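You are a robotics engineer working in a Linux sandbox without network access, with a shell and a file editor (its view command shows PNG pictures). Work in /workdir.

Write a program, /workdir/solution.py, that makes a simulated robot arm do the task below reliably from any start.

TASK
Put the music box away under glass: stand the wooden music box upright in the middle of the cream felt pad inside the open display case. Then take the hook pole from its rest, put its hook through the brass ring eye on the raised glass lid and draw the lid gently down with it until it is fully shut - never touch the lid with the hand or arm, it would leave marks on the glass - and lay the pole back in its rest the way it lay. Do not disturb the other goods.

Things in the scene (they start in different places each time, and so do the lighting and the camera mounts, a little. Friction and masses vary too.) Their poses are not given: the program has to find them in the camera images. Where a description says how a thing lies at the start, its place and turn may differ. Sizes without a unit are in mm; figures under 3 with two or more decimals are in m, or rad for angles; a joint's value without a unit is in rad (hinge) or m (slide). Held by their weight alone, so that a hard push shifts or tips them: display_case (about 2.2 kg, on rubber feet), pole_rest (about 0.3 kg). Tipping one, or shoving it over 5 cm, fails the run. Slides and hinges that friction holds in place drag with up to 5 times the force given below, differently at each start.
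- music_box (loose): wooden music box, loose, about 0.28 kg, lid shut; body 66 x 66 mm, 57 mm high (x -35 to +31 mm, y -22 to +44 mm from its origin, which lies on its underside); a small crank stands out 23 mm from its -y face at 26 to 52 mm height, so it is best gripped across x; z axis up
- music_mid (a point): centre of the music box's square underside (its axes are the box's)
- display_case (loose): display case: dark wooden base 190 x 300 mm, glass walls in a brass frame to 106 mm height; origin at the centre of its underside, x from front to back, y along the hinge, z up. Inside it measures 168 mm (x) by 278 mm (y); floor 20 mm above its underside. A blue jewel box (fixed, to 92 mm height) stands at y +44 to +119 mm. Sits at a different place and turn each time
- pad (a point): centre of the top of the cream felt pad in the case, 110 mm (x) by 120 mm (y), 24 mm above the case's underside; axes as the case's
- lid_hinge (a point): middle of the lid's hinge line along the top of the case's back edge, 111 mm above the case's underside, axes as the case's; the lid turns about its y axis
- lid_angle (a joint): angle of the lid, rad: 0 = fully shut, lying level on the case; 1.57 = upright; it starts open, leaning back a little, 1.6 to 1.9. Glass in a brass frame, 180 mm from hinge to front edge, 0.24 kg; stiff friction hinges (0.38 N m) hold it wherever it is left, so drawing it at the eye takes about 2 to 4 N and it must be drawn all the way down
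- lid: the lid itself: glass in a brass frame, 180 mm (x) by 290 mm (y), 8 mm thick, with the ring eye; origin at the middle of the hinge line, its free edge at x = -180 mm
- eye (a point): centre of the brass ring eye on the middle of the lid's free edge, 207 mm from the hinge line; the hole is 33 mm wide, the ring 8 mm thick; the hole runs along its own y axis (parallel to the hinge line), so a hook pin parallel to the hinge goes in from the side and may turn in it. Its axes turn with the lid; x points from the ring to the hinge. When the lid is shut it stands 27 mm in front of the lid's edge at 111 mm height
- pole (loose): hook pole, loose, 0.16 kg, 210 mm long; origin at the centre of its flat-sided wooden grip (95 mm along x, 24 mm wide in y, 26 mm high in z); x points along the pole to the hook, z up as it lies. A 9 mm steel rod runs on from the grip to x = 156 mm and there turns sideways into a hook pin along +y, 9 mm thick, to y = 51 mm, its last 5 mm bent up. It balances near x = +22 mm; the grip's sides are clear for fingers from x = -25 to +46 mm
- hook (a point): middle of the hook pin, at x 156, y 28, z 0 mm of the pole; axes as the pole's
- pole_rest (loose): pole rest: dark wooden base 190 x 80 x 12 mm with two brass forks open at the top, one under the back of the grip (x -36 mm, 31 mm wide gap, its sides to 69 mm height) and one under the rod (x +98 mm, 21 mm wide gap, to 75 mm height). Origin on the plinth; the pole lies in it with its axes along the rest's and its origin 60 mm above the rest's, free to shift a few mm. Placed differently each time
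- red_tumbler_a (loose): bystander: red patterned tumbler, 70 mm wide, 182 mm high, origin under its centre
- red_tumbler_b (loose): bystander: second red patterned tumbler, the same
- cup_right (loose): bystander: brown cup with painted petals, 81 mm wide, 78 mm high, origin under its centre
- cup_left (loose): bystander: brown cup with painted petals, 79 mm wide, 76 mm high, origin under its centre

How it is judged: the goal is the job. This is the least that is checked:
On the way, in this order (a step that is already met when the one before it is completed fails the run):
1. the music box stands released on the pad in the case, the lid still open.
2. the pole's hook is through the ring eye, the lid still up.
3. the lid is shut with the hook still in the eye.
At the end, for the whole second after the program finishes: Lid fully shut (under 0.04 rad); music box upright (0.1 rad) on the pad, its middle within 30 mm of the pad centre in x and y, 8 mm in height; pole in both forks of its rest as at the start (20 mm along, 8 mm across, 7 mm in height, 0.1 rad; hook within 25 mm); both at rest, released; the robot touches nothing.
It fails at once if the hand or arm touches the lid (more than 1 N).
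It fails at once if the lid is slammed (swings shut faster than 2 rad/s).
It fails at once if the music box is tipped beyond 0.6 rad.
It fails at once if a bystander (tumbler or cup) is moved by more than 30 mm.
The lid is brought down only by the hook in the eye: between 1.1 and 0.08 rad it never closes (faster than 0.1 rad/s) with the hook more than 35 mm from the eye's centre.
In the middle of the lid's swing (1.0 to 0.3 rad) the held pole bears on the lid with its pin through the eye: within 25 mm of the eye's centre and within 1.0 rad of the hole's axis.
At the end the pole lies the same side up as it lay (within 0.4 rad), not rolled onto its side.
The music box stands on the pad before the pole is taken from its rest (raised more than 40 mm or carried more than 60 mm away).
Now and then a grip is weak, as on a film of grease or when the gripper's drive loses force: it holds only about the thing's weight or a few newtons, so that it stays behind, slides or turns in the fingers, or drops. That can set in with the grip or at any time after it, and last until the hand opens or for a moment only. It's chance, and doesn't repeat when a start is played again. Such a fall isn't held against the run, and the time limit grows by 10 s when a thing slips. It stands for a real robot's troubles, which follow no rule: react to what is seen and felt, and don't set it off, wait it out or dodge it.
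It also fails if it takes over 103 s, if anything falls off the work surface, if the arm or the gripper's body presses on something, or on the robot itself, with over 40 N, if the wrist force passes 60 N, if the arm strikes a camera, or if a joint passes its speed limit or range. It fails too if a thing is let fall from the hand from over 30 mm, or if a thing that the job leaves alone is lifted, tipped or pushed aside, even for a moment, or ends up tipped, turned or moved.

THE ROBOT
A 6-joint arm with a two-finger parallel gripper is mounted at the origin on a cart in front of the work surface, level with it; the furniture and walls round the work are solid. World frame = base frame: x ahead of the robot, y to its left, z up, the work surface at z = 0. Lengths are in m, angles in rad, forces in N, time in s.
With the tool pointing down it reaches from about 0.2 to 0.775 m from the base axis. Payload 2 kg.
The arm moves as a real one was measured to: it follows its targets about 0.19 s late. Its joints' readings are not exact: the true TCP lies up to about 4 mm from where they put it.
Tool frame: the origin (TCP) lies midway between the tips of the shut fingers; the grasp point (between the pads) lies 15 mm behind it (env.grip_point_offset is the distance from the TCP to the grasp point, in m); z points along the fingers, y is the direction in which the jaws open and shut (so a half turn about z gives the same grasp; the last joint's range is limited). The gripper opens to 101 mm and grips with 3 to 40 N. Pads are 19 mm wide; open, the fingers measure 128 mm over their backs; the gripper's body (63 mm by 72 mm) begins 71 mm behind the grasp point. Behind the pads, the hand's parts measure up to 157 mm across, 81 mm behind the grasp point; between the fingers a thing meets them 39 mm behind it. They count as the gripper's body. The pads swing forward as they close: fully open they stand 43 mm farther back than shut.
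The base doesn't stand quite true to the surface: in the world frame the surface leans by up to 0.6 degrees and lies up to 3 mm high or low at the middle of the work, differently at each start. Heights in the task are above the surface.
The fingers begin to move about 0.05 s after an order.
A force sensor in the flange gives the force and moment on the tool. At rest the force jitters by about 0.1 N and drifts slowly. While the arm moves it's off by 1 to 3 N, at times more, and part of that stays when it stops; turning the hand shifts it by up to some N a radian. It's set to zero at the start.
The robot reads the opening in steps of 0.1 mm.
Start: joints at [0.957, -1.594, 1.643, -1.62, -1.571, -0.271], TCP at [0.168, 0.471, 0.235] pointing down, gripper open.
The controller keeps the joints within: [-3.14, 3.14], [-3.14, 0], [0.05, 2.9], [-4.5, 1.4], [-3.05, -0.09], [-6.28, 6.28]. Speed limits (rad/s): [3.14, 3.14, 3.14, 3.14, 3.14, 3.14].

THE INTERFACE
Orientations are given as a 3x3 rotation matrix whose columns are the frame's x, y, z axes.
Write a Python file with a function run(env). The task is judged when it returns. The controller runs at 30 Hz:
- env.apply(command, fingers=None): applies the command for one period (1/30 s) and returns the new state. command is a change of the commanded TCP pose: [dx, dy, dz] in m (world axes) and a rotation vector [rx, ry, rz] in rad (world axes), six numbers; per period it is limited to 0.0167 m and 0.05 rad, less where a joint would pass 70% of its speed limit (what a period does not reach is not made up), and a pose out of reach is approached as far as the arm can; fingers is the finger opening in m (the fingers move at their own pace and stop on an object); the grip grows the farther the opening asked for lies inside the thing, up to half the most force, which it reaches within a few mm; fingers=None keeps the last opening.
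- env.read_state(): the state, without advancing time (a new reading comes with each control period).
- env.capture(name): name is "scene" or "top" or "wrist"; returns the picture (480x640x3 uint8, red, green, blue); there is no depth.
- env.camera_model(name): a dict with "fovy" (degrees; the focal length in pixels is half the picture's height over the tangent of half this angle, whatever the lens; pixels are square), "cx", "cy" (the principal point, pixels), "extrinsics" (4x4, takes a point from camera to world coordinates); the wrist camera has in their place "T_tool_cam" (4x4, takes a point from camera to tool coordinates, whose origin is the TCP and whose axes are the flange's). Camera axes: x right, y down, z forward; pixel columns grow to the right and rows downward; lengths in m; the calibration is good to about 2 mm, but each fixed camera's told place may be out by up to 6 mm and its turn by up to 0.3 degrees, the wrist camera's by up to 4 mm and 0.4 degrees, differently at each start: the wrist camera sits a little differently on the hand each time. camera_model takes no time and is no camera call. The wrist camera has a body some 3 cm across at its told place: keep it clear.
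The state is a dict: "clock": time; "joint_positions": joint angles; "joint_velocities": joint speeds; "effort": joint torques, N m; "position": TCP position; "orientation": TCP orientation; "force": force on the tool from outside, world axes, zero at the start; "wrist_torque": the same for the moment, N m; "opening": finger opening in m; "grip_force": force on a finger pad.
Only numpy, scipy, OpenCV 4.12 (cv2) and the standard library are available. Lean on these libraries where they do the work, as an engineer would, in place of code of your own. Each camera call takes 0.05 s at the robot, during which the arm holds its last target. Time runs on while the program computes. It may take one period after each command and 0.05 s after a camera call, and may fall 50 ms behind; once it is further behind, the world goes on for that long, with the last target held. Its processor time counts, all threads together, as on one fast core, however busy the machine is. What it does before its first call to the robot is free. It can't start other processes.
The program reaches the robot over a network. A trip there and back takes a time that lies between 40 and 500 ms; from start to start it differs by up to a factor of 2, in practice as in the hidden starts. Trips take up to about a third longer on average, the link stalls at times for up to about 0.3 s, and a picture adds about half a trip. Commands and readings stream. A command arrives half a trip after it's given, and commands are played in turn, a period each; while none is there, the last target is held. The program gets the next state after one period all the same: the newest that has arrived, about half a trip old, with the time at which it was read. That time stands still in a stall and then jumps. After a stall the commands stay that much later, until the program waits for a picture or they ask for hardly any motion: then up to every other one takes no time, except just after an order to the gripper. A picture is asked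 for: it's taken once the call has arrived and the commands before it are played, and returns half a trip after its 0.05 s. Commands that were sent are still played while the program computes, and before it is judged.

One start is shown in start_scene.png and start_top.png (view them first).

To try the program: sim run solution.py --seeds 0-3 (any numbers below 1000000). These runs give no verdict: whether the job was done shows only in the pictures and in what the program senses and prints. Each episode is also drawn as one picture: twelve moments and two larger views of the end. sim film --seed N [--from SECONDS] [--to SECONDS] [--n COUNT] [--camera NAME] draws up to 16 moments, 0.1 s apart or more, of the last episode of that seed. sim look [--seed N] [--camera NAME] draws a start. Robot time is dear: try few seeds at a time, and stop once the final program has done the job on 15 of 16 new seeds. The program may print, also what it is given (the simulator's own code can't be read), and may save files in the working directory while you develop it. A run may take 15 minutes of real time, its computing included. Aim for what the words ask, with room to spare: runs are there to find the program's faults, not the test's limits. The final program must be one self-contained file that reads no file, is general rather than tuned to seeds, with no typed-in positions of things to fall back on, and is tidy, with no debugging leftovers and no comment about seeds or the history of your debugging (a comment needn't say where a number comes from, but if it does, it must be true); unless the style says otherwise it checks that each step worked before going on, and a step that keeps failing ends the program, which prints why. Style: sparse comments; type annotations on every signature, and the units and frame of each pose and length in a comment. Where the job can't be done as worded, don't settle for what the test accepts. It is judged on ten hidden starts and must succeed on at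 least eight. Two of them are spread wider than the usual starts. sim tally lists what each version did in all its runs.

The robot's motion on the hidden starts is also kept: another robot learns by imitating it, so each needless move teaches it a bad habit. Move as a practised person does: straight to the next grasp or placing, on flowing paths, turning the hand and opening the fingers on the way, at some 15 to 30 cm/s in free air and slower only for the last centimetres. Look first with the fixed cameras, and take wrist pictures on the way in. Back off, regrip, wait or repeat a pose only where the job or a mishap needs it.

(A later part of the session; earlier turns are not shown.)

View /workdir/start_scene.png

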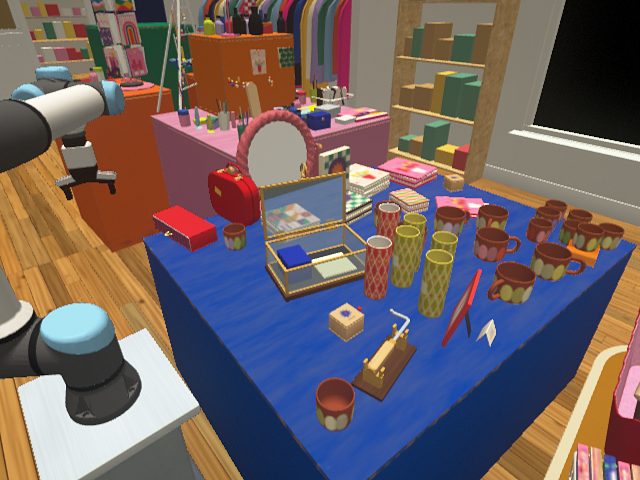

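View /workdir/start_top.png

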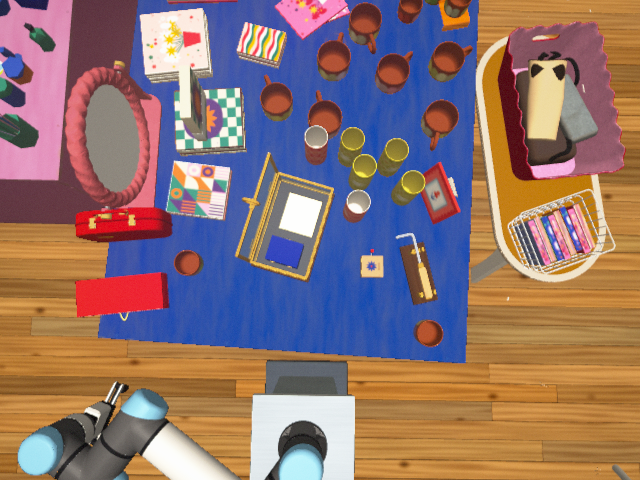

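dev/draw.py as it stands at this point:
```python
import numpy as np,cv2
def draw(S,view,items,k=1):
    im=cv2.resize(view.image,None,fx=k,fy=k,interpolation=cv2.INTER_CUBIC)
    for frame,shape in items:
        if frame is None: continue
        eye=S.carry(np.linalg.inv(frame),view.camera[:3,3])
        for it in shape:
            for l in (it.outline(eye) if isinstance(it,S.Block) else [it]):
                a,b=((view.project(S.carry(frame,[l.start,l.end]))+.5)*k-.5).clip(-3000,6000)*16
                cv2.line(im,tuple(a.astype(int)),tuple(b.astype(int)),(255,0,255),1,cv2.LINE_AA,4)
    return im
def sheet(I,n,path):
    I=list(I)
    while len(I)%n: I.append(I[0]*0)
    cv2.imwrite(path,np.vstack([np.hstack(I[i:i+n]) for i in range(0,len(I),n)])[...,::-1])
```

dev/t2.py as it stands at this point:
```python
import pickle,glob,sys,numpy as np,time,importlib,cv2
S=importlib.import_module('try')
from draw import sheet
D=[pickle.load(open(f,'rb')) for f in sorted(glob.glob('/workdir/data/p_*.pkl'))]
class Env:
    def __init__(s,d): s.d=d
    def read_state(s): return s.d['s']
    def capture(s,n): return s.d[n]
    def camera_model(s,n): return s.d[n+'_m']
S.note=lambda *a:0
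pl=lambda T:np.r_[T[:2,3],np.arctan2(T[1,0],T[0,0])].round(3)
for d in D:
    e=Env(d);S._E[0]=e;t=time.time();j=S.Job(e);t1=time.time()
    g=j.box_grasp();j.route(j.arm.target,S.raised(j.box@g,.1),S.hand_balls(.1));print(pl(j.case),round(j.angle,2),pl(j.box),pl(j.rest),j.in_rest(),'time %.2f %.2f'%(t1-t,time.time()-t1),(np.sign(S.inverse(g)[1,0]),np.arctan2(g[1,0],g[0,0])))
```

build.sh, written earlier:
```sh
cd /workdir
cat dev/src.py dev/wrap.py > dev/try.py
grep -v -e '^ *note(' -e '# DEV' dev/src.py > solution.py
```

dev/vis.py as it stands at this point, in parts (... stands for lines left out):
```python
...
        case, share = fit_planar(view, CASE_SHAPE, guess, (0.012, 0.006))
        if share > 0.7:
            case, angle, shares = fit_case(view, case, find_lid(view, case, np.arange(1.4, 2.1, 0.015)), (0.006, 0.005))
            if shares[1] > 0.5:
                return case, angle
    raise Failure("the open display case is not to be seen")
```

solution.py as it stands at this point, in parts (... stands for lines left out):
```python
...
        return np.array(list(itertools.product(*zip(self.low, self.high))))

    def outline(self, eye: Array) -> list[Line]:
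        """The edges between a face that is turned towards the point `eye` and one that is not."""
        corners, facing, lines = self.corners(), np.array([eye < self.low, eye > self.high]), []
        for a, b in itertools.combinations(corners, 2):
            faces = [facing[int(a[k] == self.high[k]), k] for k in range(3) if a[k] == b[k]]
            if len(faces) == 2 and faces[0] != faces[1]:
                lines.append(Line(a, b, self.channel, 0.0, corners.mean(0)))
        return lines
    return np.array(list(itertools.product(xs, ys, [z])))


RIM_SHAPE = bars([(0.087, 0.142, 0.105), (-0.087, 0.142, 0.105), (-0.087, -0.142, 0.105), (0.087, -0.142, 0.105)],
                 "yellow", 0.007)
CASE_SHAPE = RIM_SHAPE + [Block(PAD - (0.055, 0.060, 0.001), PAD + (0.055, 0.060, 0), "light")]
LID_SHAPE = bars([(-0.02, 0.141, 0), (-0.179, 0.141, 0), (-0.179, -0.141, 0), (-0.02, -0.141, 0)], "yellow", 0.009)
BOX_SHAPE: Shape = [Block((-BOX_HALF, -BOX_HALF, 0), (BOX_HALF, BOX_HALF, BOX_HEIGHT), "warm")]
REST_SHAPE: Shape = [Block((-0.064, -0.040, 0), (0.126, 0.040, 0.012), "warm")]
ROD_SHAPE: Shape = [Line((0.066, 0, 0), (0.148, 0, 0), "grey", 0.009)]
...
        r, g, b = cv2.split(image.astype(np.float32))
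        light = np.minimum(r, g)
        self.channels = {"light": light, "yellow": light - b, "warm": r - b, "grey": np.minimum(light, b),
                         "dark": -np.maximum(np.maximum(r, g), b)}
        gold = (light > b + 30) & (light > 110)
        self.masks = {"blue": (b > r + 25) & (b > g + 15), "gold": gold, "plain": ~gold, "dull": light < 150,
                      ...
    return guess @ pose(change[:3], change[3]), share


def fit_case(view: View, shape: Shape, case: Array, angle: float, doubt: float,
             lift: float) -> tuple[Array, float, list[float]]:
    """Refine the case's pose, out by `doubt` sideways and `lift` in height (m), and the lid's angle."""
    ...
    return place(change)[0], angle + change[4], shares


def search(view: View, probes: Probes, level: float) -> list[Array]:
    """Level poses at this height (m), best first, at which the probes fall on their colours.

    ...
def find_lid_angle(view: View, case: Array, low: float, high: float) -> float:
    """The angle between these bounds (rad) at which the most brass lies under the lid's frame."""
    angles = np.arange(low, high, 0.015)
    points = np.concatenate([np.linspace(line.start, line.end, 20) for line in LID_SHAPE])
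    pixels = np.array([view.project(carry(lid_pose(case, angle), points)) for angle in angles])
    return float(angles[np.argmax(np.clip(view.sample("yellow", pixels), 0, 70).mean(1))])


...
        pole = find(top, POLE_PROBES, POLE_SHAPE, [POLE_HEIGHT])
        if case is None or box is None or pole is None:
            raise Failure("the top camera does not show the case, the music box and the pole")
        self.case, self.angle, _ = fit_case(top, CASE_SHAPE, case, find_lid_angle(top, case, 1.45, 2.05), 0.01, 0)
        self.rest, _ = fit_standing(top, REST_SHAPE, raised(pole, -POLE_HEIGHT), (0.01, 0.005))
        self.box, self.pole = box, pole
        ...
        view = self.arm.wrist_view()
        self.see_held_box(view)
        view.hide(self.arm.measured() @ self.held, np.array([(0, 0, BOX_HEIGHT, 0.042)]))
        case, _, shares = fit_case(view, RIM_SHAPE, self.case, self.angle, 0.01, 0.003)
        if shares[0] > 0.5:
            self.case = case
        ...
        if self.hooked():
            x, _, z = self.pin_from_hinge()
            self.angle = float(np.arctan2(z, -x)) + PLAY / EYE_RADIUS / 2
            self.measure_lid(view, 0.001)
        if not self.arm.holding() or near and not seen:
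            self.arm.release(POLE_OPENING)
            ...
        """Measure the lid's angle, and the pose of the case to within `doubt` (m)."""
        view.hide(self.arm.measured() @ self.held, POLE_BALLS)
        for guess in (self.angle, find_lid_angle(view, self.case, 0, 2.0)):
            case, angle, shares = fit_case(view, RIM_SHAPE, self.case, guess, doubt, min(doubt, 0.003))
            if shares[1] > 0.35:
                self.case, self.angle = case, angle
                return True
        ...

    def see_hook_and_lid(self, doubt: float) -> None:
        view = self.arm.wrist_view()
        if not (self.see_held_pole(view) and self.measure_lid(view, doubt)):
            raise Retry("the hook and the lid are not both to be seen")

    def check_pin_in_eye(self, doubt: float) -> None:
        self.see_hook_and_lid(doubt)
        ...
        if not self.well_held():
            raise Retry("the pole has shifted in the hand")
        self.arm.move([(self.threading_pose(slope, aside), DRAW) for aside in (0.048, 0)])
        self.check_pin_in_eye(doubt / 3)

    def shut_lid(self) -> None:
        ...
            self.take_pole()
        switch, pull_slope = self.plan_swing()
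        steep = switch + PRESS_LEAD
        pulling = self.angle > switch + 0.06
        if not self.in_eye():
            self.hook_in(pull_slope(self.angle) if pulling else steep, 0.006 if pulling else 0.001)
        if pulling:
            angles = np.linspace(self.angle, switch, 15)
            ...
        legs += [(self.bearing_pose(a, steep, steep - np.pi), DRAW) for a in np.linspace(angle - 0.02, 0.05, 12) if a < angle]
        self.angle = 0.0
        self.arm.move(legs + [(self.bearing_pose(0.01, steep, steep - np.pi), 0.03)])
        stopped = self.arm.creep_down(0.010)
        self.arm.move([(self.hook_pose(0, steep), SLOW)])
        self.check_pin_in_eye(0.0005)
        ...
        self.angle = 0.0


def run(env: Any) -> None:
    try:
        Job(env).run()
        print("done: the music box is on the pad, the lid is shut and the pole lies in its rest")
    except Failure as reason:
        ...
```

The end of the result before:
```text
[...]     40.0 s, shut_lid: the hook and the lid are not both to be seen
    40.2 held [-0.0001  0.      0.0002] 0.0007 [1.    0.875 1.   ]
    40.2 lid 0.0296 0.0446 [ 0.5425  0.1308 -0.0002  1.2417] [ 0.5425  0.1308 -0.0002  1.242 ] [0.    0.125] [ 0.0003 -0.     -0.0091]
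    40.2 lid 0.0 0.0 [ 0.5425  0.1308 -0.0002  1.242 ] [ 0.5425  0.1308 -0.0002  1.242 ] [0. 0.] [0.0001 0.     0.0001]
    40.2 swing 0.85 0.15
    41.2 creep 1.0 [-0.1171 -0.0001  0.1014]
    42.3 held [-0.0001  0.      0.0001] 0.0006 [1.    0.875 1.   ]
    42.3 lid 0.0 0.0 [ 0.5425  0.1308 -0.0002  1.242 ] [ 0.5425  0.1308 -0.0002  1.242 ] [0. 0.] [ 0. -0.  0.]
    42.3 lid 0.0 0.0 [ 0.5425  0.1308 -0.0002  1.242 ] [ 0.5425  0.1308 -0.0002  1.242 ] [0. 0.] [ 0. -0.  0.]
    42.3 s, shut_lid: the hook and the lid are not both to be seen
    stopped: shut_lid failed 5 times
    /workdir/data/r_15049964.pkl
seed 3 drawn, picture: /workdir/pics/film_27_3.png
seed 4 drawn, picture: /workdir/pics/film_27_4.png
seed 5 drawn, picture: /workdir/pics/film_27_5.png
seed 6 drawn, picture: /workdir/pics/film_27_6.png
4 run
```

```bash
cd /workdir; cat > dev/geo5.py <<'E'
import pickle,sys,numpy as np,importlib,cv2
S=importlib.import_module('try');S.note=lambda*a:0;globals().update({k:v for k,v in vars(S).items() if k[0]!='_'})
from draw import *
I=[]
for r,case,angs,idx in (('15032373',pose((0.4766,0.1697,-0.007),1.3308),(1.63,1.63,.85,0),(7,8,9,10)),('15034896',pose((0.5713,0.0966,-0.0035),1.2137),(1.59,1.59,.85,0),(7,8,9,10))):
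  V,log=pickle.load(open('/workdir/data/r_%s.pkl'%r,'rb'))
  cam=calibrate_wrist(V[0]['im'],V[0]['m'])
  for a,i in zip(angs,idx):
    v=V[i];T=pose(v['s']['position']);T[:3,:3]=v['s']['orientation'];w=View(v['im'],v['m'],T@cam);w.image=v['im']
    c,a,sh=fit_case(w,RIM_SHAPE,case,a,.006 if a else .0005,.003 if a else .0005)
    I.append(draw(S,w,[(c,RIM_SHAPE),(lid_pose(c,a),LID_SHAPE)],1.5)[:500])
sheet(I,2,'/workdir/pics/z.png')
E
python3 dev/geo5.py
```

View /workdir/pics/z.png

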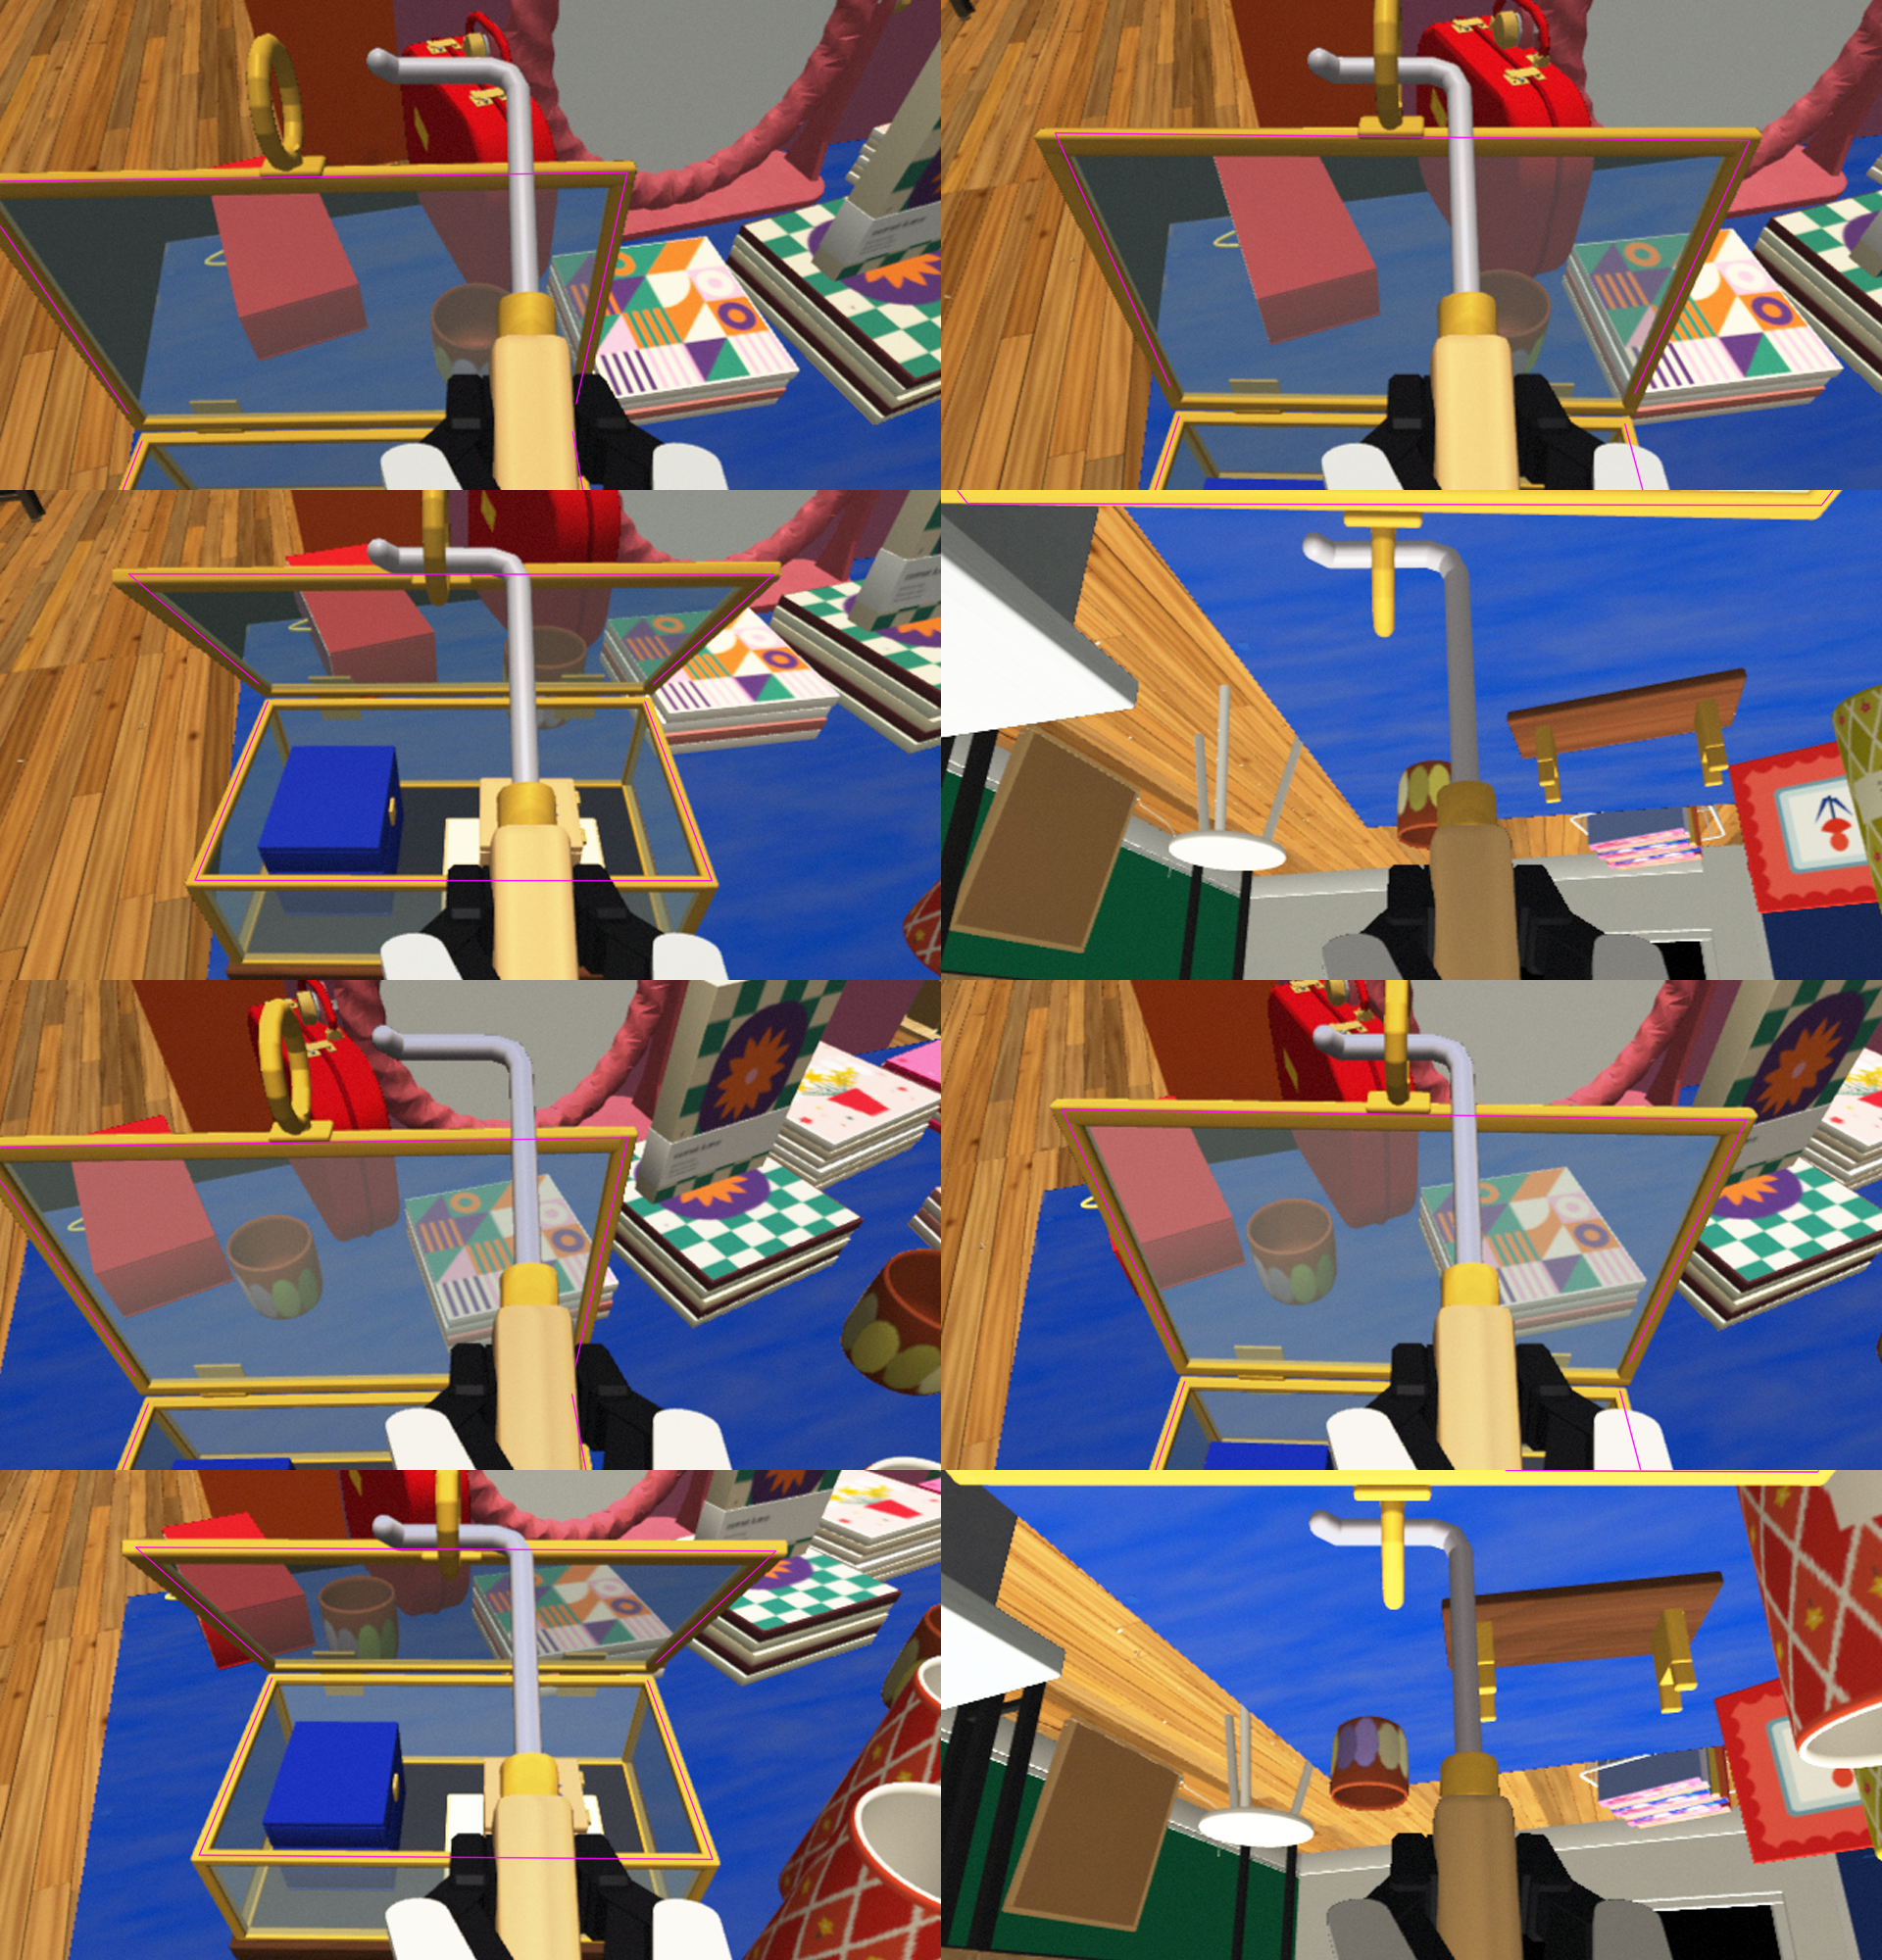

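```bash
cd /workdir; python3 - <<'E'
s=open('dev/src.py').read()
s=s.replace('''"dark": -np.maximum(np.maximum(r, g), b)}''','''"brass": 400 * np.maximum((light - b) / (r + g + 30), -0.1), "dark": -np.maximum(np.maximum(r, g), b)}''')
open('dev/src.py','w').write(s)
E
sh dev/build.sh; cat > dev/geo6.py <<'E'
import pickle,sys,numpy as np,importlib,cv2
S=importlib.import_module('try');S.note=lambda*a:0;globals().update({k:v for k,v in vars(S).items() if k[0]!='_'})
from draw import *
np.set_printoptions(suppress=True,precision=4,linewidth=200)
Ws=[]
for r,case,angs,idx in (('15032373',pose((0.4766,0.1697,-0.007),1.3308),(1.63,1.63,1.63,.85),(4,7,8,9)),('15034896',pose((0.5713,0.0966,-0.0035),1.2137),(1.59,1.59,1.59,.85),(4,7,8,9)),('15036146',pose((0.5098,0.1823,0),1.1453),(1.775,1.775,1.775,.78),(4,7,8,9)),('15049964',pose((0.5425,0.1308,0),1.242),(1.885,1.885,1.885,.84),(6,9,10,11))):
  V,log=pickle.load(open('/workdir/data/r_%s.pkl'%r,'rb'))
  cam=calibrate_wrist(V[0]['im'],V[0]['m'])
  for a,i in zip(angs,idx):
    v=V[i];assert v['n']=='wrist';T=pose(v['s']['position']);T[:3,:3]=v['s']['orientation'];w=View(v['im'],v['m'],T@cam);w.image=v['im']
    w.hide(T,hand_balls(v['s']['opening']));w.hidden[385:]=1
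    if v['s']['opening']<.03: w.hide(T@inverse(POLE_GRASP),POLE_BALLS)
    else: w.hidden[215:,275:465]=1
    Ws.append((w,case,a))
g0=np.array([.182,.172,.145,.136,-.004,.004, .091,.084,.146,.139,.100,.107,.207,.0212,0.])
def shapes(g):
    L,Li,Y,Yi,z0,z1,X,Xi,R,Ri,h0,h1,E,rr,_=g
    lid=[Line((-x,-Yi,z),(-x,Yi,z),'',0) for x in () for z in ()]
    lid=[Block((-L,-.13,z0),(-Li,.13,z1),'brass'),Block((-.165,Yi,z0),(-.015,Y,z1),'brass'),Block((-.165,-Y,z0),(-.015,-Yi,z1),'brass')]
    rim=[Block((-X,-.13,h0),(-Xi,.13,h1),'brass'),Block((-.075,Ri,h0),(.075,R,h1),'brass'),Block((-.075,-R,h0),(.075,-Ri,h1),'brass')]
    return rim,lid
_o=Block.outline
def ol(s,eye): return [l for l in _o(s,eye) if np.linalg.norm(l.start-l.end)>.02]
Block.outline=ol
def remap(P,g,gn,which):
    P=P.copy();Q=P.copy()
    tab=[(0,-1,0),(0,-1,1),(1,1,2),(1,-1,2),(1,1,3),(1,-1,3),(2,1,4),(2,1,5)] if which else [(0,-1,6),(0,-1,7),(1,1,8),(1,-1,8),(1,1,9),(1,-1,9),(2,1,10),(2,1,11)]
    for ax,sg,k in tab: Q[np.abs(P[:,ax]-sg*g[k])<1e-9,ax]=sg*gn[k]
    return Q
n=len(Ws);x=np.r_[g0,np.zeros(7*n)]
def fr(x,i):
    w,c,a=Ws[i];p=x[15+7*i:22+7*i];m=c@nudge(p[:6]);return m,m@pose((x[14],0,0))@lid_pose(np.eye(4),a+p[6])
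from scipy.sparse import lil_matrix
for it,reach in enumerate((.006,.004,.002,.002)):
    g=x[:15].copy();M=[[match(Ws[i][0],f,s,reach) for f,s in zip(fr(x,i),shapes(g))] for i in range(n)]
    def rs(x,i): return [np.sum((Ws[i][0].project(carry(f,remap(m.points,g,x,k)))-m.pixels)*m.normals,1) for k,(f,m) in enumerate(zip(fr(x,i),M[i]))]
    sg=np.full(15,.003);sg[2]=.0001;sg[11]=.0005
    def res(x): return np.concatenate([e for i in range(n) for e in rs(x,i)]+[(x[:15]-g0)/sg,(x[15:].reshape(-1,7)/[.004,.004,.004,.008,.008,.01,.03]).ravel()])
    x=least_squares(res,x,loss='soft_l1',f_scale=.5,x_scale=.01,max_nfev=12).x;print(x[:15])
for i in range(n): print(x[15+7*i:22+7*i],[round(np.sum(abs(e)<1.5)/max(m.tried,1),2) for e,m in zip(rs(x,i),M[i])])
sheet([draw(S,Ws[i][0],list(zip(fr(x,i),shapes(x[:15]))),1.5)[:500] for i in range(8)],2,'/workdir/pics/z.png')
E
python3 dev/geo6.py
```

View /workdir/pics/z.png

```text
[ 0.1825  0.1736  0.1425  0.1347 -0.0031  0.0037  0.0911  0.0847  0.1442  0.138   0.1017  0.1079  0.207   0.0212 -0.0026]
[ 0.1813  0.1723  0.145   0.137  -0.0042  0.0026  0.0904  0.0838  0.1452  0.139   0.1005  0.1067  0.207   0.0212  0.0012]
[ 0.1811  0.1722  0.145   0.137  -0.004   0.0029  0.0904  0.0839  0.1453  0.139   0.1003  0.1065  0.207   0.0212  0.001 ]
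[ 0.1811  0.1721  0.145   0.137  -0.0038  0.0031  0.0904  0.0839  0.1453  0.139   0.1003  0.1065  0.207   0.0212  0.0009]
[ 0.0023  0.0002  0.0004 -0.0083 -0.0027 -0.0188 -0.0042] [np.float64(1.0), np.float64(1.0)]
[ 0.0004 -0.0021  0.0004 -0.0167 -0.0009 -0.0106 -0.0063] [np.float64(1.0), np.float64(0.9)]
[-0.0014 -0.002   0.0006 -0.0151  0.0002 -0.0144  0.0006] [np.float64(0.95), np.float64(0.93)]
[ 0.0009 -0.0007 -0.0003 -0.0156 -0.0054 -0.0143  0.0004] [np.float64(1.0), np.float64(0.83)]
[ 0.0015 -0.0003  0.0007 -0.0029 -0.0078 -0.0056  0.0214] [np.float64(1.0), np.float64(1.0)]
[ 0.0024 -0.0023  0.0011 -0.0105 -0.0057  0.0063  0.0243] [np.float64(0.85), np.float64(0.99)]
[-0.0001 -0.0015  0.0009 -0.0069 -0.0042 -0.0034  0.0209] [np.float64(0.95), np.float64(0.91)]
[ 0.0016 -0.0003 -0.0001 -0.0055 -0.0086 -0.0046  0.0088] [np.float64(1.0), np.float64(0.97)]
[-0.0005  0.0001  0.0003 -0.0005  0.0037 -0.0046  0.0031] [np.float64(1.0), np.float64(0.93)]
[-0.0008 -0.0016 -0.0009 -0.005   0.0021 -0.0017  0.0106] [np.float64(0.83), np.float64(0.92)]
[-0.0016 -0.0017  0.     -0.0068 -0.0006 -0.007   0.0134] [np.float64(0.93), np.float64(0.96)]
[-0.0004 -0.0003 -0.0006 -0.0047  0.004  -0.006  -0.0013] [np.float64(0.99), np.float64(0.88)]
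[-0.0002 -0.0002  0.0003 -0.      0.0012  0.006   0.0039] [np.float64(1.0), np.float64(1.0)]
[ 0.0009 -0.0021 -0.0007 -0.0014  0.0025  0.0119  0.0109] [np.float64(1.0), np.float64(0.96)]
[-0.0013 -0.0012  0.0001 -0.0004 -0.0002 -0.0006  0.0139] [np.float64(0.91), np.float64(0.94)]
[ 0.0003 -0.     -0.0009  0.      0.0005 -0.0007  0.0036] [np.float64(0.99), np.float64(0.97)]
```

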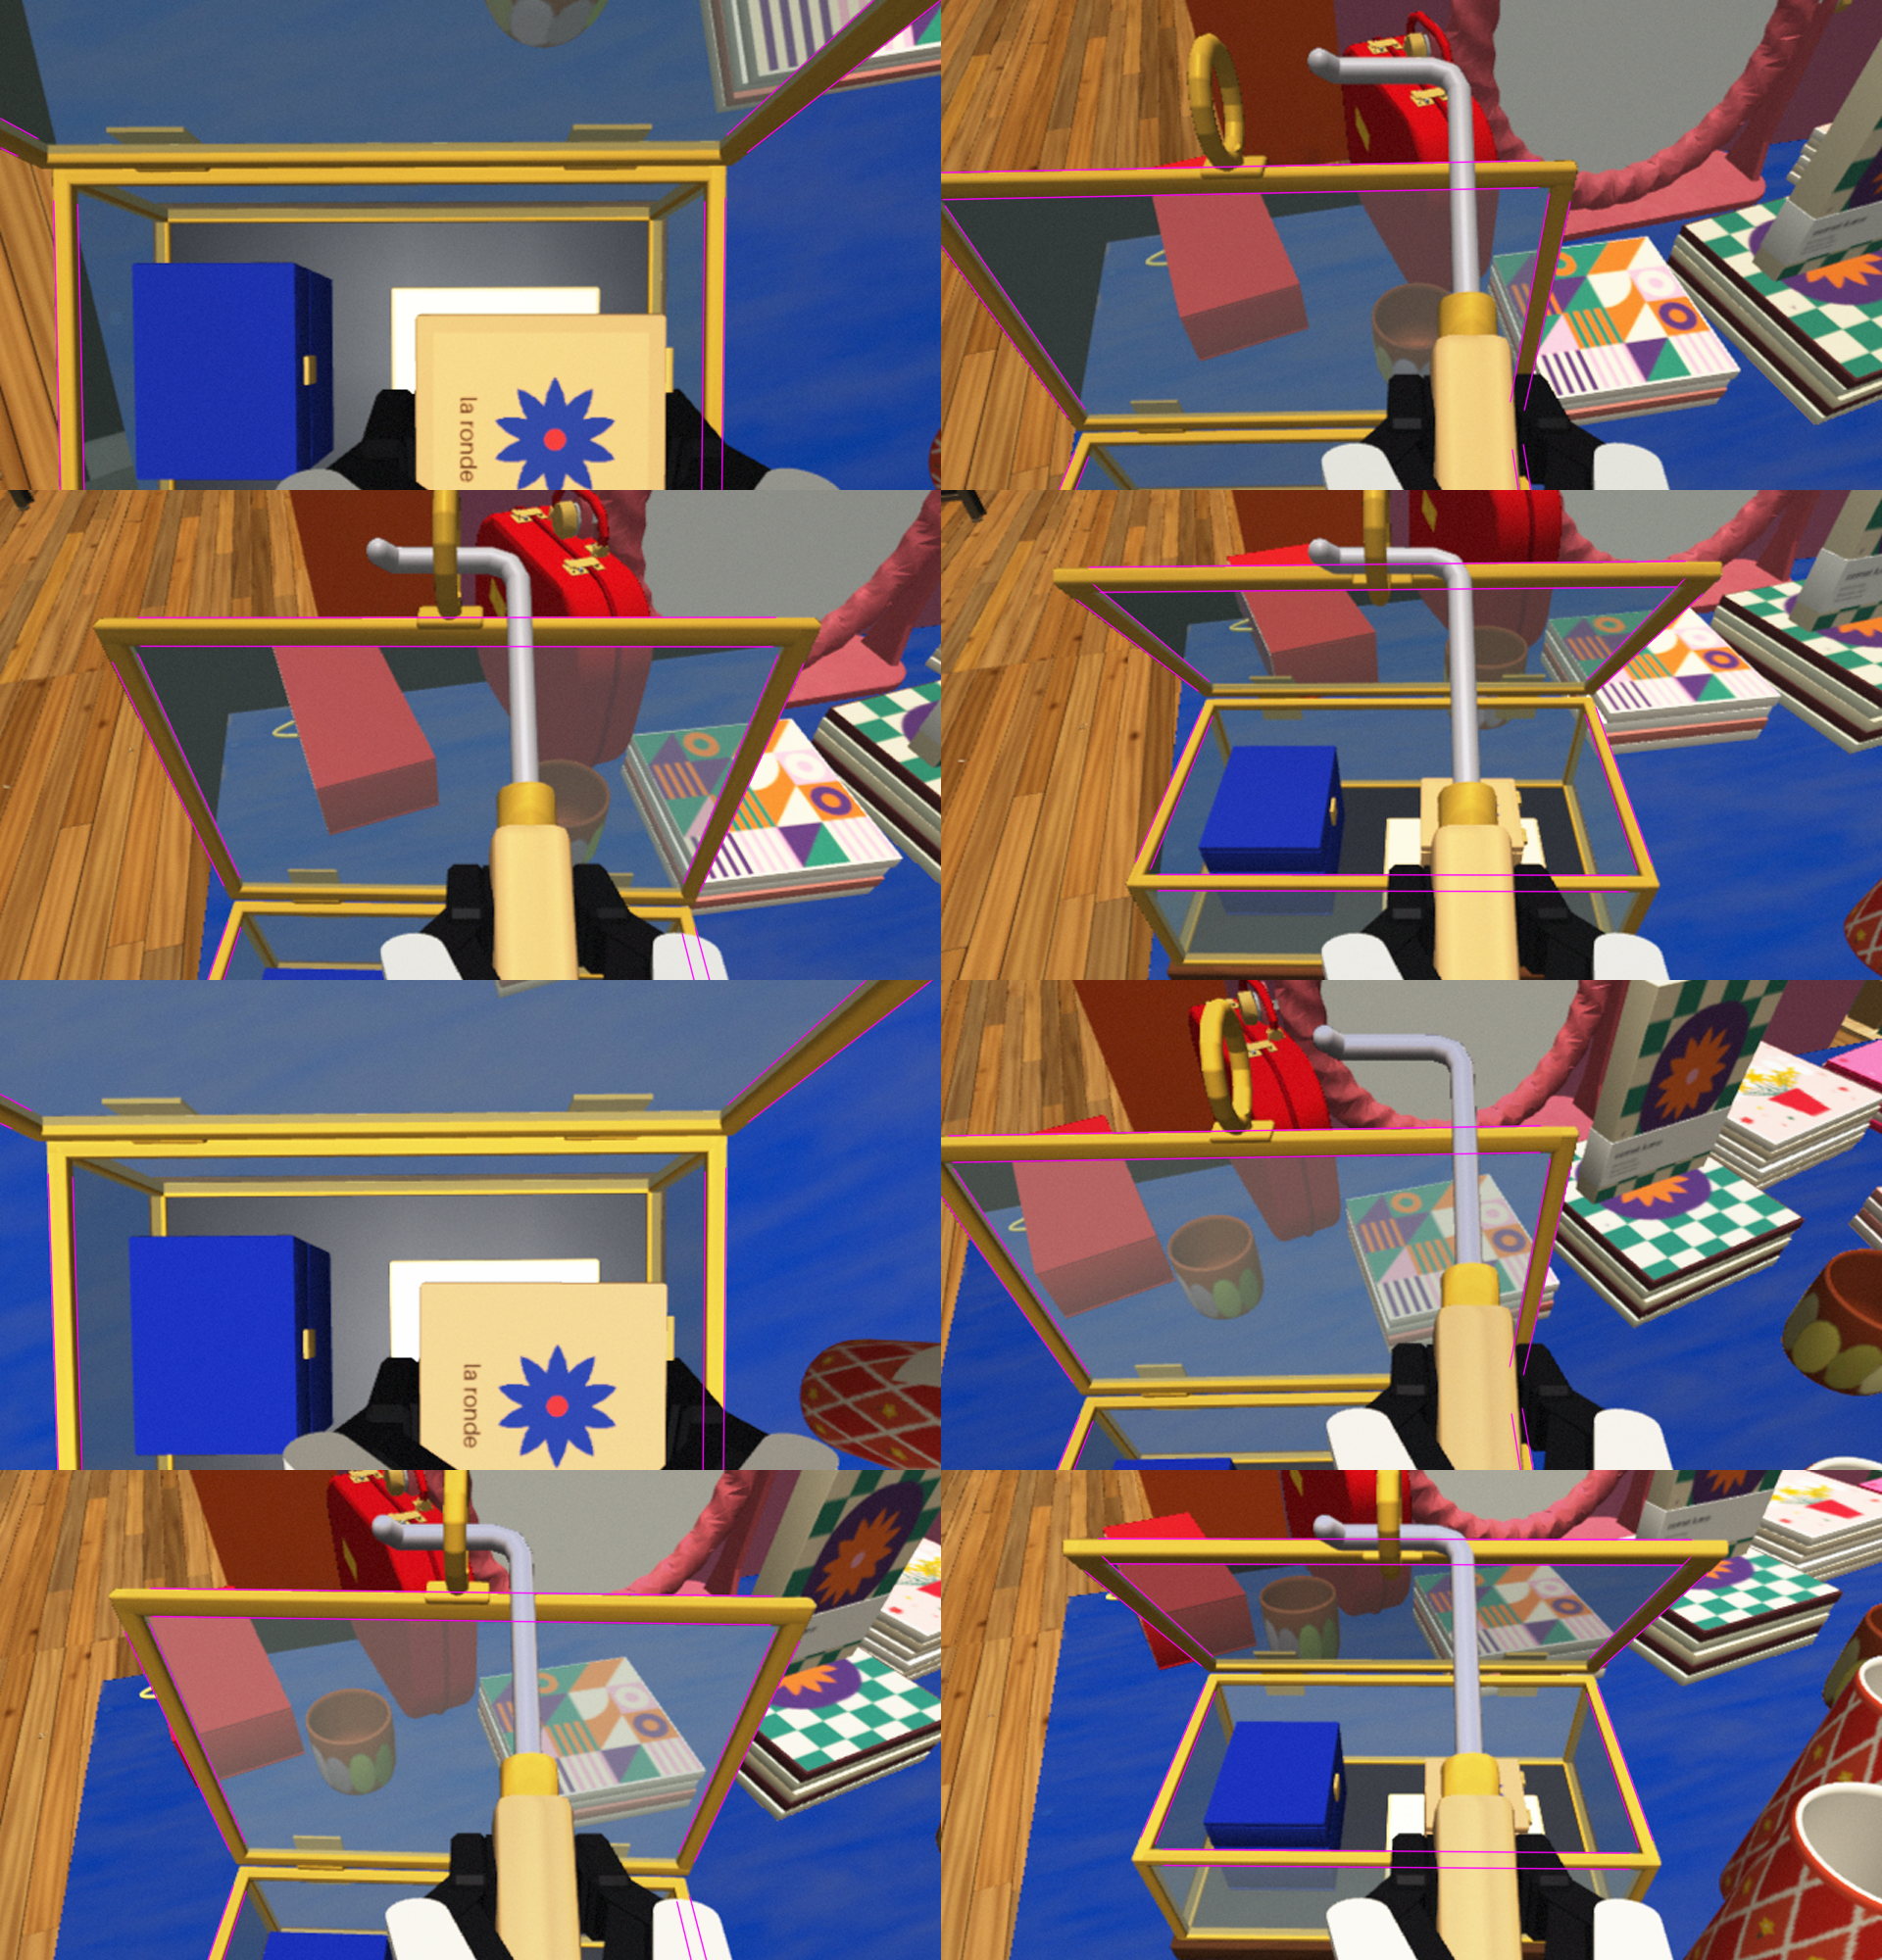

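```bash
cd /workdir; python3 - <<'E'
s=open('dev/src.py').read()
def rep(a,b):
    global s
    assert s.count(a)>=1,a
    s=s.replace(a,b)
a=s.index("RIM_SHAPE =");b=s.index("BOX_SHAPE:")
s=s[:a]+'''RIM_SHAPE: Shape = [Block((-0.0903, -0.13, 0.100), (-0.084, 0.13, 0.1063), "brass"),
                    Block((-0.075, 0.139, 0.100), (0.075, 0.1453, 0.1063), "brass"),
                    Block((-0.075, -0.1453, 0.100), (0.075, -0.139, 0.1063), "brass")]
BACK_RIM_SHAPE: Shape = [Line((0.084, -0.13, 0.100), (0.084, 0.13, 0.100), "brass", inside=HINGE)]
CASE_SHAPE = RIM_SHAPE + [Block(PAD - (0.055, 0.060, 0.001), PAD + (0.055, 0.060, 0), "light")]
LID_SHAPE: Shape = [Block((-0.1803, -0.13, -0.0038), (-0.1715, 0.13, 0.0032), "brass"),
                    Block((-0.165, 0.137, -0.0038), (-0.015, 0.145, 0.0032), "brass"),
                    Block((-0.165, -0.145, -0.0038), (-0.015, -0.137, 0.0032), "brass")]
'''+s[b:]
a=s.index("def bars(");b=s.index("def grid(")
s=s[:a]+s[b:]
rep("if len(faces) == 2 and faces[0] != faces[1]:","if len(faces) == 2 and faces[0] != faces[1] and np.abs(a - b).max() > 0.02:")
rep('"""The edges between','"""The long edges between')
rep('''    points = np.concatenate([np.linspace(line.start, line.end, 20) for line in LID_SHAPE])
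''','''    points = np.concatenate([np.linspace(bar.low, bar.high, 20) for bar in LID_SHAPE])
''')
rep('''np.clip(view.sample("yellow", pixels), 0, 70)''','''np.clip(view.sample("brass", pixels), 0, 80)''')
a=s.index("def fit_case(");b=s.index("def search(")
s=s[:a]+'''def fit_case(view: View, shape: Shape, case: Array, angle: float, spread: Vec) -> tuple[Array, float, list[float]]:
    """Refine the case's pose and the lid's angle; `spread` is how far out it may be sideways, up (m) and in tilt (rad)."""
    def place(p: Array) -> list[Array]:
        moved = case @ nudge(p)
        return [moved, lid_pose(moved, angle + p[6])]

    side, up, tilt = spread
    change, shares = fit(view, [shape, LID_SHAPE], place, (side, side, up, tilt, tilt, 3 * side, 0.1), (0.01, 0.005, 0.003))
    return place(change)[0], angle + change[6], shares


'''+s[b:]
rep("find_lid_angle(top, case, 1.45, 2.05), 0.01, 0)","find_lid_angle(top, case, 1.45, 2.05), (0.01, 0, 0))")
rep("fit_case(view, RIM_SHAPE, self.case, self.angle, 0.01, 0.003)","fit_case(view, RIM_SHAPE + BACK_RIM_SHAPE, self.case, self.angle, (0.01, 0.004, 0.006))")
rep("fit_case(view, RIM_SHAPE, self.case, guess, doubt, min(doubt, 0.003))","fit_case(view, RIM_SHAPE + BACK_RIM_SHAPE, self.case, guess, (doubt, doubt, 2 * doubt))")
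rep("if shares[1] > 0.35:","if shares[1] > 0.5:")
rep("0.006 if pulling else 0.001","0.003 if pulling else 0.0005")
rep("self.check_pin_in_eye(doubt / 3)","self.check_pin_in_eye(doubt)")
rep("self.measure_lid(view, 0.001)","self.measure_lid(view, 0.0005)")
rep('''        if not (self.see_held_pole(view) and self.measure_lid(view, doubt)):
            raise Retry("the hook and the lid are not both to be seen")
''','''        if not self.see_held_pole(view):
            raise Retry("the pole is not to be seen in the hand")
        if not self.measure_lid(view, doubt) and self.angle > 0.3:  # a lower lid lies at the picture's very edge
            raise Retry("the lid is not to be seen")
''')
a=s.index("        stopped = self.arm.creep_down");b=s.index("\n\ndef run(env")
s=s[:a]+'''        if not self.arm.creep_down(0.010):
            raise Retry("the lid was not felt to meet the case")
        pressed = self.arm.target
        self.arm.move([(self.hook_pose(0, steep), SLOW)])
        seen = self.see_held_pole(self.arm.wrist_view())
        gap = carry(inverse(self.case) @ pressed @ self.held, PIN)[2] - (HINGE[2] - PLAY)
        note('gap', gap)
        if not seen or gap > 0.005:
            raise Retry("the lid stopped short of the case")
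'''+s[b:]
rep("pulling = self.angle > switch + 0.06","pulling = self.angle > switch + 0.06 and not (self.in_eye() and self.present_slope() > 0.3)")
open('dev/src.py','w').write(s)
E
sh dev/build.sh; python3 dev/t2.py | cut -c1-100; sim run dev/try.py --seeds 7-10
```

```text
[0.554 0.17  1.425] 1.68 [ 0.478 -0.016  3.096] [ 0.503 -0.191  0.026] True time 0.57 0.05 (np.float
[0.497 0.143 1.102] 1.85 [ 0.377 -0.179  1.677] [ 0.557 -0.32   0.02 ] True time 0.44 0.04 (np.float
[0.629 0.104 1.129] 1.77 [ 0.482 -0.027  1.753] [ 0.565 -0.313 -0.114] True time 0.38 0.04 (np.float
[0.476 0.163 1.308] 1.62 [ 0.541 -0.165  0.427] [ 0.541 -0.28   0.117] True time 0.38 0.05 (np.float
seed 7: ran (36.08 s, 0.71 s of it while the program computed)
  peaks (forces smoothed over 0.04 s; joint_speed as a share of its limit): {'wrist_N': 40.22, 'joint_speed': 0.37}
  printed:
    0.1 calib [ 0.0006 -0.001  -0.0008  0.0002  0.     -0.0025] 1.0
    0.9 boxroom 0.1372
    0.9 boxroom 0.121
    0.9 route [0.     0.     0.15   0.0918 3.    ]
    4.2 box [ 0.4725 -0.1805 -0.0014 -0.228 ] [ 0.4705 -0.181   0.     -0.2412] 0.9062
    5.6 route [0.13   0.     0.15   0.0326 1.7667]
    8.0 heldbox [0.0006 0.0012 0.0034] 0.8333
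    8.0 case [ 0.5441  0.1039 -0.0009  1.1961] [0.5437 0.1026 0.     1.1852] [1. 1.]
    9.7 route [0.     0.     0.15   0.0493 2.2   ]
    12.9 on pad [ 0.0029 -0.0038  0.     -1.5607] 1.0
    13.2 rest [-0.0011  0.0005 -0.0047  0.0053  0.0023 -0.0008  0.005 ] [0.7368 0.9574]
    14.8 swing 0.85 0.15
    14.9 route [0.04   0.     0.     0.0131 3.2793]
    18.0 held [ 0.0005 -0.0001 -0.0002] 0.0046 [0.75 1.   1.  ]
    18.0 lid 1.6819 1.6983 [ 0.546   0.1039 -0.0009  1.1889] [ 0.5441  0.1039 -0.0009  1.1961] [0.8966 0.9765] [-0.0125 -0.068  -0.0014]
    19.6 held [-0.     -0.0002  0.0002] 0.003 [1.     0.8125 1.    ]
    19.6 lid 1.6983 1.6924 [ 0.5462  0.1032 -0.0001  1.1905] [ 0.546   0.1039 -0.0009  1.1889] [0.913  0.9043] [0.0027 0.0013 0.0031]
    22.6 held [ 0.0002  0.     -0.0006] 0.0047 [0.9375 0.75   1.    ]
    22.6 lid 0.85 0.8559 [ 0.5453  0.105  -0.0023  1.1874] [ 0.5462  0.1032 -0.0001  1.1905] [1.     0.8901] [-0.006  -0.0018 -0.0119]
    28.6 held [-0.0004  0.0001  0.0014] 0.0076 [1.     0.8125 1.    ]
    28.6 gap 0.0003
    28.7 route [0.04   0.07   0.     0.013  3.4732]
    32.0 held [-0.     -0.     -0.0009] 0.0189 [1.     0.9375 1.    ]
    33.5 route [0.04   0.     0.     0.0029 3.6277]
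    34.7 rest [-0.0015  0.0004  0.0003  0.0003  0.0009 -0.0022  0.0143] [0.7368 0.9362]
    done: the music box is on the pad, the lid is shut and the pole lies in its rest
    /workdir/data/r_15194845.pkl
seed 8: ran (37.88 s, 0.59 s of it while the program computed)
  peaks (forces smoothed over 0.04 s; joint_speed as a share of its limit): {'wrist_N': 14.69, 'joint_speed': 0.35}
  printed:
    0.2 calib [-0.0003 -0.0012 -0.0009 -0.0002  0.      0.0038] 1.0
    1.0 boxroom 0.0289
    1.0 boxroom 0.0461
    1.0 route [0.     0.     0.15   0.0769 3.1333]
    4.7 box [ 0.5472 -0.1781 -0.0007 -1.2348] [ 0.5431 -0.1806  0.     -1.2448] 0.9062
    6.1 route [0.13   0.     0.15   0.0333 1.8   ]
    8.6 heldbox [ 0.0003 -0.0004  0.0004] 0.6552
    8.6 case [ 0.5292  0.1213 -0.0035  1.396 ] [0.5318 0.1188 0.     1.3749] [1.     0.7857]
    10.3 route [0.     0.     0.15   0.0529 1.9333]
    13.2 on pad [ 0.0021 -0.0015  0.     -1.5626] 1.0
    13.6 rest [ 0.0022  0.0022 -0.0032  0.009  -0.0012  0.0001  0.0025] [0.7632 0.9787]
    15.2 swing 0.85 0.15
    15.3 route [0.19   0.     0.15   0.0131 3.4468]
    18.6 held [ 0.0005 -0.0003 -0.0005] 0.0047 [1.     0.8125 1.    ]
    18.6 lid 1.8696 1.8651 [ 0.5323  0.1223 -0.0031  1.3852] [ 0.5292  0.1213 -0.0035  1.396 ] [0.9565 0.8395] [-0.0118 -0.0677  0.003 ]
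    20.4 held [-0.0001 -0.0002  0.0004] 0.0051 [1.     0.8125 1.    ]
    20.4 lid 1.8651 1.868 [ 0.5315  0.1206 -0.0023  1.3834] [ 0.5323  0.1223 -0.0031  1.3852] [0.8889 0.9255] [0.0023 0.0031 0.0026]
    23.8 held [0.0022 0.0001 0.0001] 0.0084 [1.    0.875 1.   ]
    23.8 lid 0.85 0.8617 [ 0.5305  0.1223 -0.0042  1.3802] [ 0.5315  0.1206 -0.0023  1.3834] [1.     0.7778] [-0.0042 -0.0011 -0.0123]
    30.0 held [-0.0004  0.0002  0.0012] 0.0055 [1.     0.8125 1.    ]
    30.0 gap -0.0003
    30.1 route [0.04   0.07   0.     0.0128 3.8461]
    33.8 held [ 0.     -0.0001 -0.001 ] 0.0183 [1.     0.9375 1.    ]
    35.3 route [0.04   0.     0.15   0.0027 3.6455]
    36.5 rest [-0.0025  0.0001 -0.0001  0.0023  0.0024 -0.0019  0.0084] [0.5946 1.    ]
    done: the music box is on the pad, the lid is shut and the pole lies in its rest
    /workdir/data/r_15202806.pkl
seed 9: ran (37.48 s, 0.74 s of it while the program computed)
  peaks (forces smoothed over 0.04 s; joint_speed as a share of its limit): {'wrist_N': 13.59, 'joint_speed': 0.5}
  printed:
    0.2 calib [ 0.0008  0.0017 -0.0009 -0.0001 -0.      0.0008] 1.0
    1.1 boxroom 0.027
    1.1 boxroom 0.0361
    1.1 route [0.     0.     0.15   0.0417 2.4333]
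    4.0 box [ 0.4572 -0.0069 -0.0023 -2.0036] [ 0.4602 -0.0065  0.     -2.0302] 0.9062
    5.4 route [0.13   0.     0.15   0.0317 1.9333]
    8.0 heldbox [-0.0002 -0.0011 -0.0005] 0.7857
    8.1 case [ 0.4971  0.1843 -0.0035  1.3805] [0.4995 0.1852 0.     1.3674] [1.   0.25]
    9.8 route [0.     0.     0.15   0.0534 2.0667]
    12.7 on pad [0.0014 0.0004 0.     1.5747] 1.0
    13.2 rest [-0.001   0.0004 -0.0025  0.0118  0.0032 -0.      0.004 ] [0.7368 0.9574]
    14.8 swing 0.85 0.15
    14.8 route [0.19   0.     0.15   0.0131 3.4639]
    18.3 held [-0.0006 -0.0006  0.0002] 0.0011 [1. 1. 1.]
    18.3 lid 1.8172 1.8221 [ 0.4989  0.1843 -0.0034  1.38  ] [ 0.4971  0.1843 -0.0035  1.3805] [1.     0.8049] [-0.0119 -0.0682  0.0004]
    20.0 held [-0.     -0.0001  0.0001] 0.0012 [1.     0.8125 1.    ]
    20.0 lid 1.8221 1.821 [ 0.4987  0.1846 -0.0031  1.3815] [ 0.4989  0.1843 -0.0034  1.38  ] [0.9444 0.9149] [0.002  0.0017 0.001 ]
    23.2 held [ 0.0001 -0.     -0.0005] 0.0043 [1.     0.8125 1.    ]
    23.2 lid 0.85 0.8518 [ 0.4975  0.1852 -0.0034  1.3788] [ 0.4987  0.1846 -0.0031  1.3815] [0.9898 0.7   ] [-0.0044 -0.0014 -0.0121]
    29.5 held [-0.0001  0.0003  0.0005] 0.0073 [1.     0.8125 1.    ]
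    29.5 gap -0.0006
    29.6 route [0.04   0.07   0.     0.013  3.7105]
    33.4 held [ 0.0002  0.0001 -0.0015] 0.022 [1.     0.9375 1.    ]
    34.8 route [0.04   0.     0.     0.0036 3.4186]
    36.1 rest [-0.0007  0.0002  0.0001  0.0011  0.0001 -0.0016  0.0104] [0.7368 0.9574]
    done: the music box is on the pad, the lid is shut and the pole lies in its rest
    /workdir/data/r_15199830.pkl
seed 10: ran (35.78 s, 0.59 s of it while the program computed)
  peaks (forces smoothed over 0.04 s; joint_speed as a share of its limit): {'wrist_N': 45.71, 'joint_speed': 0.42}
  printed:
    0.1 calib [-0.0019 -0.0025  0.0021  0.0002  0.     -0.002 ] 1.0
    0.9 boxroom 0.1085
    0.9 boxroom 0.0643
    0.9 route [0.     0.     0.15   0.0865 2.8333]
    4.1 box [ 0.3997 -0.1744  0.0004 -2.9837] [ 0.3953 -0.1686  0.     -3.0062] 0.9104
    5.5 route [0.13   0.     0.15   0.0344 1.7667]
    7.8 heldbox [ 0.0021 -0.0031  0.0063] 0.8
    7.8 case [0.4938 0.0983 0.0007 1.1651] [0.4985 0.0944 0.     1.1466] [1. 1.]
    9.6 route [0.     0.     0.15   0.0482 1.8333]
    12.2 on pad [ 0.0023 -0.0028 -0.      1.5703] 1.0
    12.6 rest [-0.0002  0.0026 -0.0031  0.0167  0.0051 -0.0005  0.0019] [0.5676 1.    ]
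    14.2 swing 0.85 0.15
    14.3 route [0.19   0.     0.15   0.0131 3.1533]
    17.4 held [-0.0001 -0.0006  0.0008] 0.0025 [0.5625 0.75   1.    ]
    17.4 lid 1.7514 1.7593 [0.4952 0.0974 0.0005 1.1634] [0.4938 0.0983 0.0007 1.1651] [1.     0.9286] [-0.0137 -0.065  -0.0008]
    19.0 held [-0.0001 -0.0001  0.0003] 0.0023 [0.8125 0.8125 1.    ]
    19.0 lid 1.7593 1.7539 [0.4953 0.0973 0.0012 1.1686] [0.4952 0.0974 0.0005 1.1634] [0.8261 0.9468] [0.0022 0.0018 0.0012]
    22.0 held [ 0.0003  0.0001 -0.0009] 0.0064 [1.   0.75 1.  ]
    22.0 lid 0.85 0.8574 [ 0.4939  0.0992 -0.0006  1.1622] [0.4953 0.0973 0.0012 1.1686] [0.9898 0.8571] [-0.0052 -0.003  -0.0117]
    28.2 held [-0.0001  0.0003  0.0002] 0.0111 [1.     0.8125 1.    ]
    28.2 gap -0.0006
    28.3 route [0.04   0.07   0.     0.013  3.5436]
    31.8 held [-0.0001 -0.0001 -0.0002] 0.0051 [1. 1. 1.]
    33.2 route [0.04   0.     0.     0.0024 3.7478]
    34.4 rest [-0.0031  0.0003  0.0006  0.0004  0.0027 -0.0011  0.0094] [0.7368 1.    ]
    done: the music box is on the pad, the lid is shut and the pole lies in its rest
    /workdir/data/r_15196179.pkl
seed 7 drawn, picture: /workdir/pics/film_31_7.png
seed 8 drawn, picture: /workdir/pics/film_31_8.png
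seed 9 drawn, picture: /workdir/pics/film_31_9.png
seed 10 drawn, picture: /workdir/pics/film_31_10.png
4 run
Traceback (most recent call last):
  File "/workdir/dev/t2.py", line 13, in <module>
    e=Env(d);S._E[0]=e;t=time.time();j=S.Job(e);t1=time.time()
                                       ~~~~~^^^
  File "/workdir/dev/try.py", line 577, in __init__
    raise Failure("the top camera does not show the case, the music box and the pole")
try.Failure: the top camera does not show the case, the music box and the pole
```

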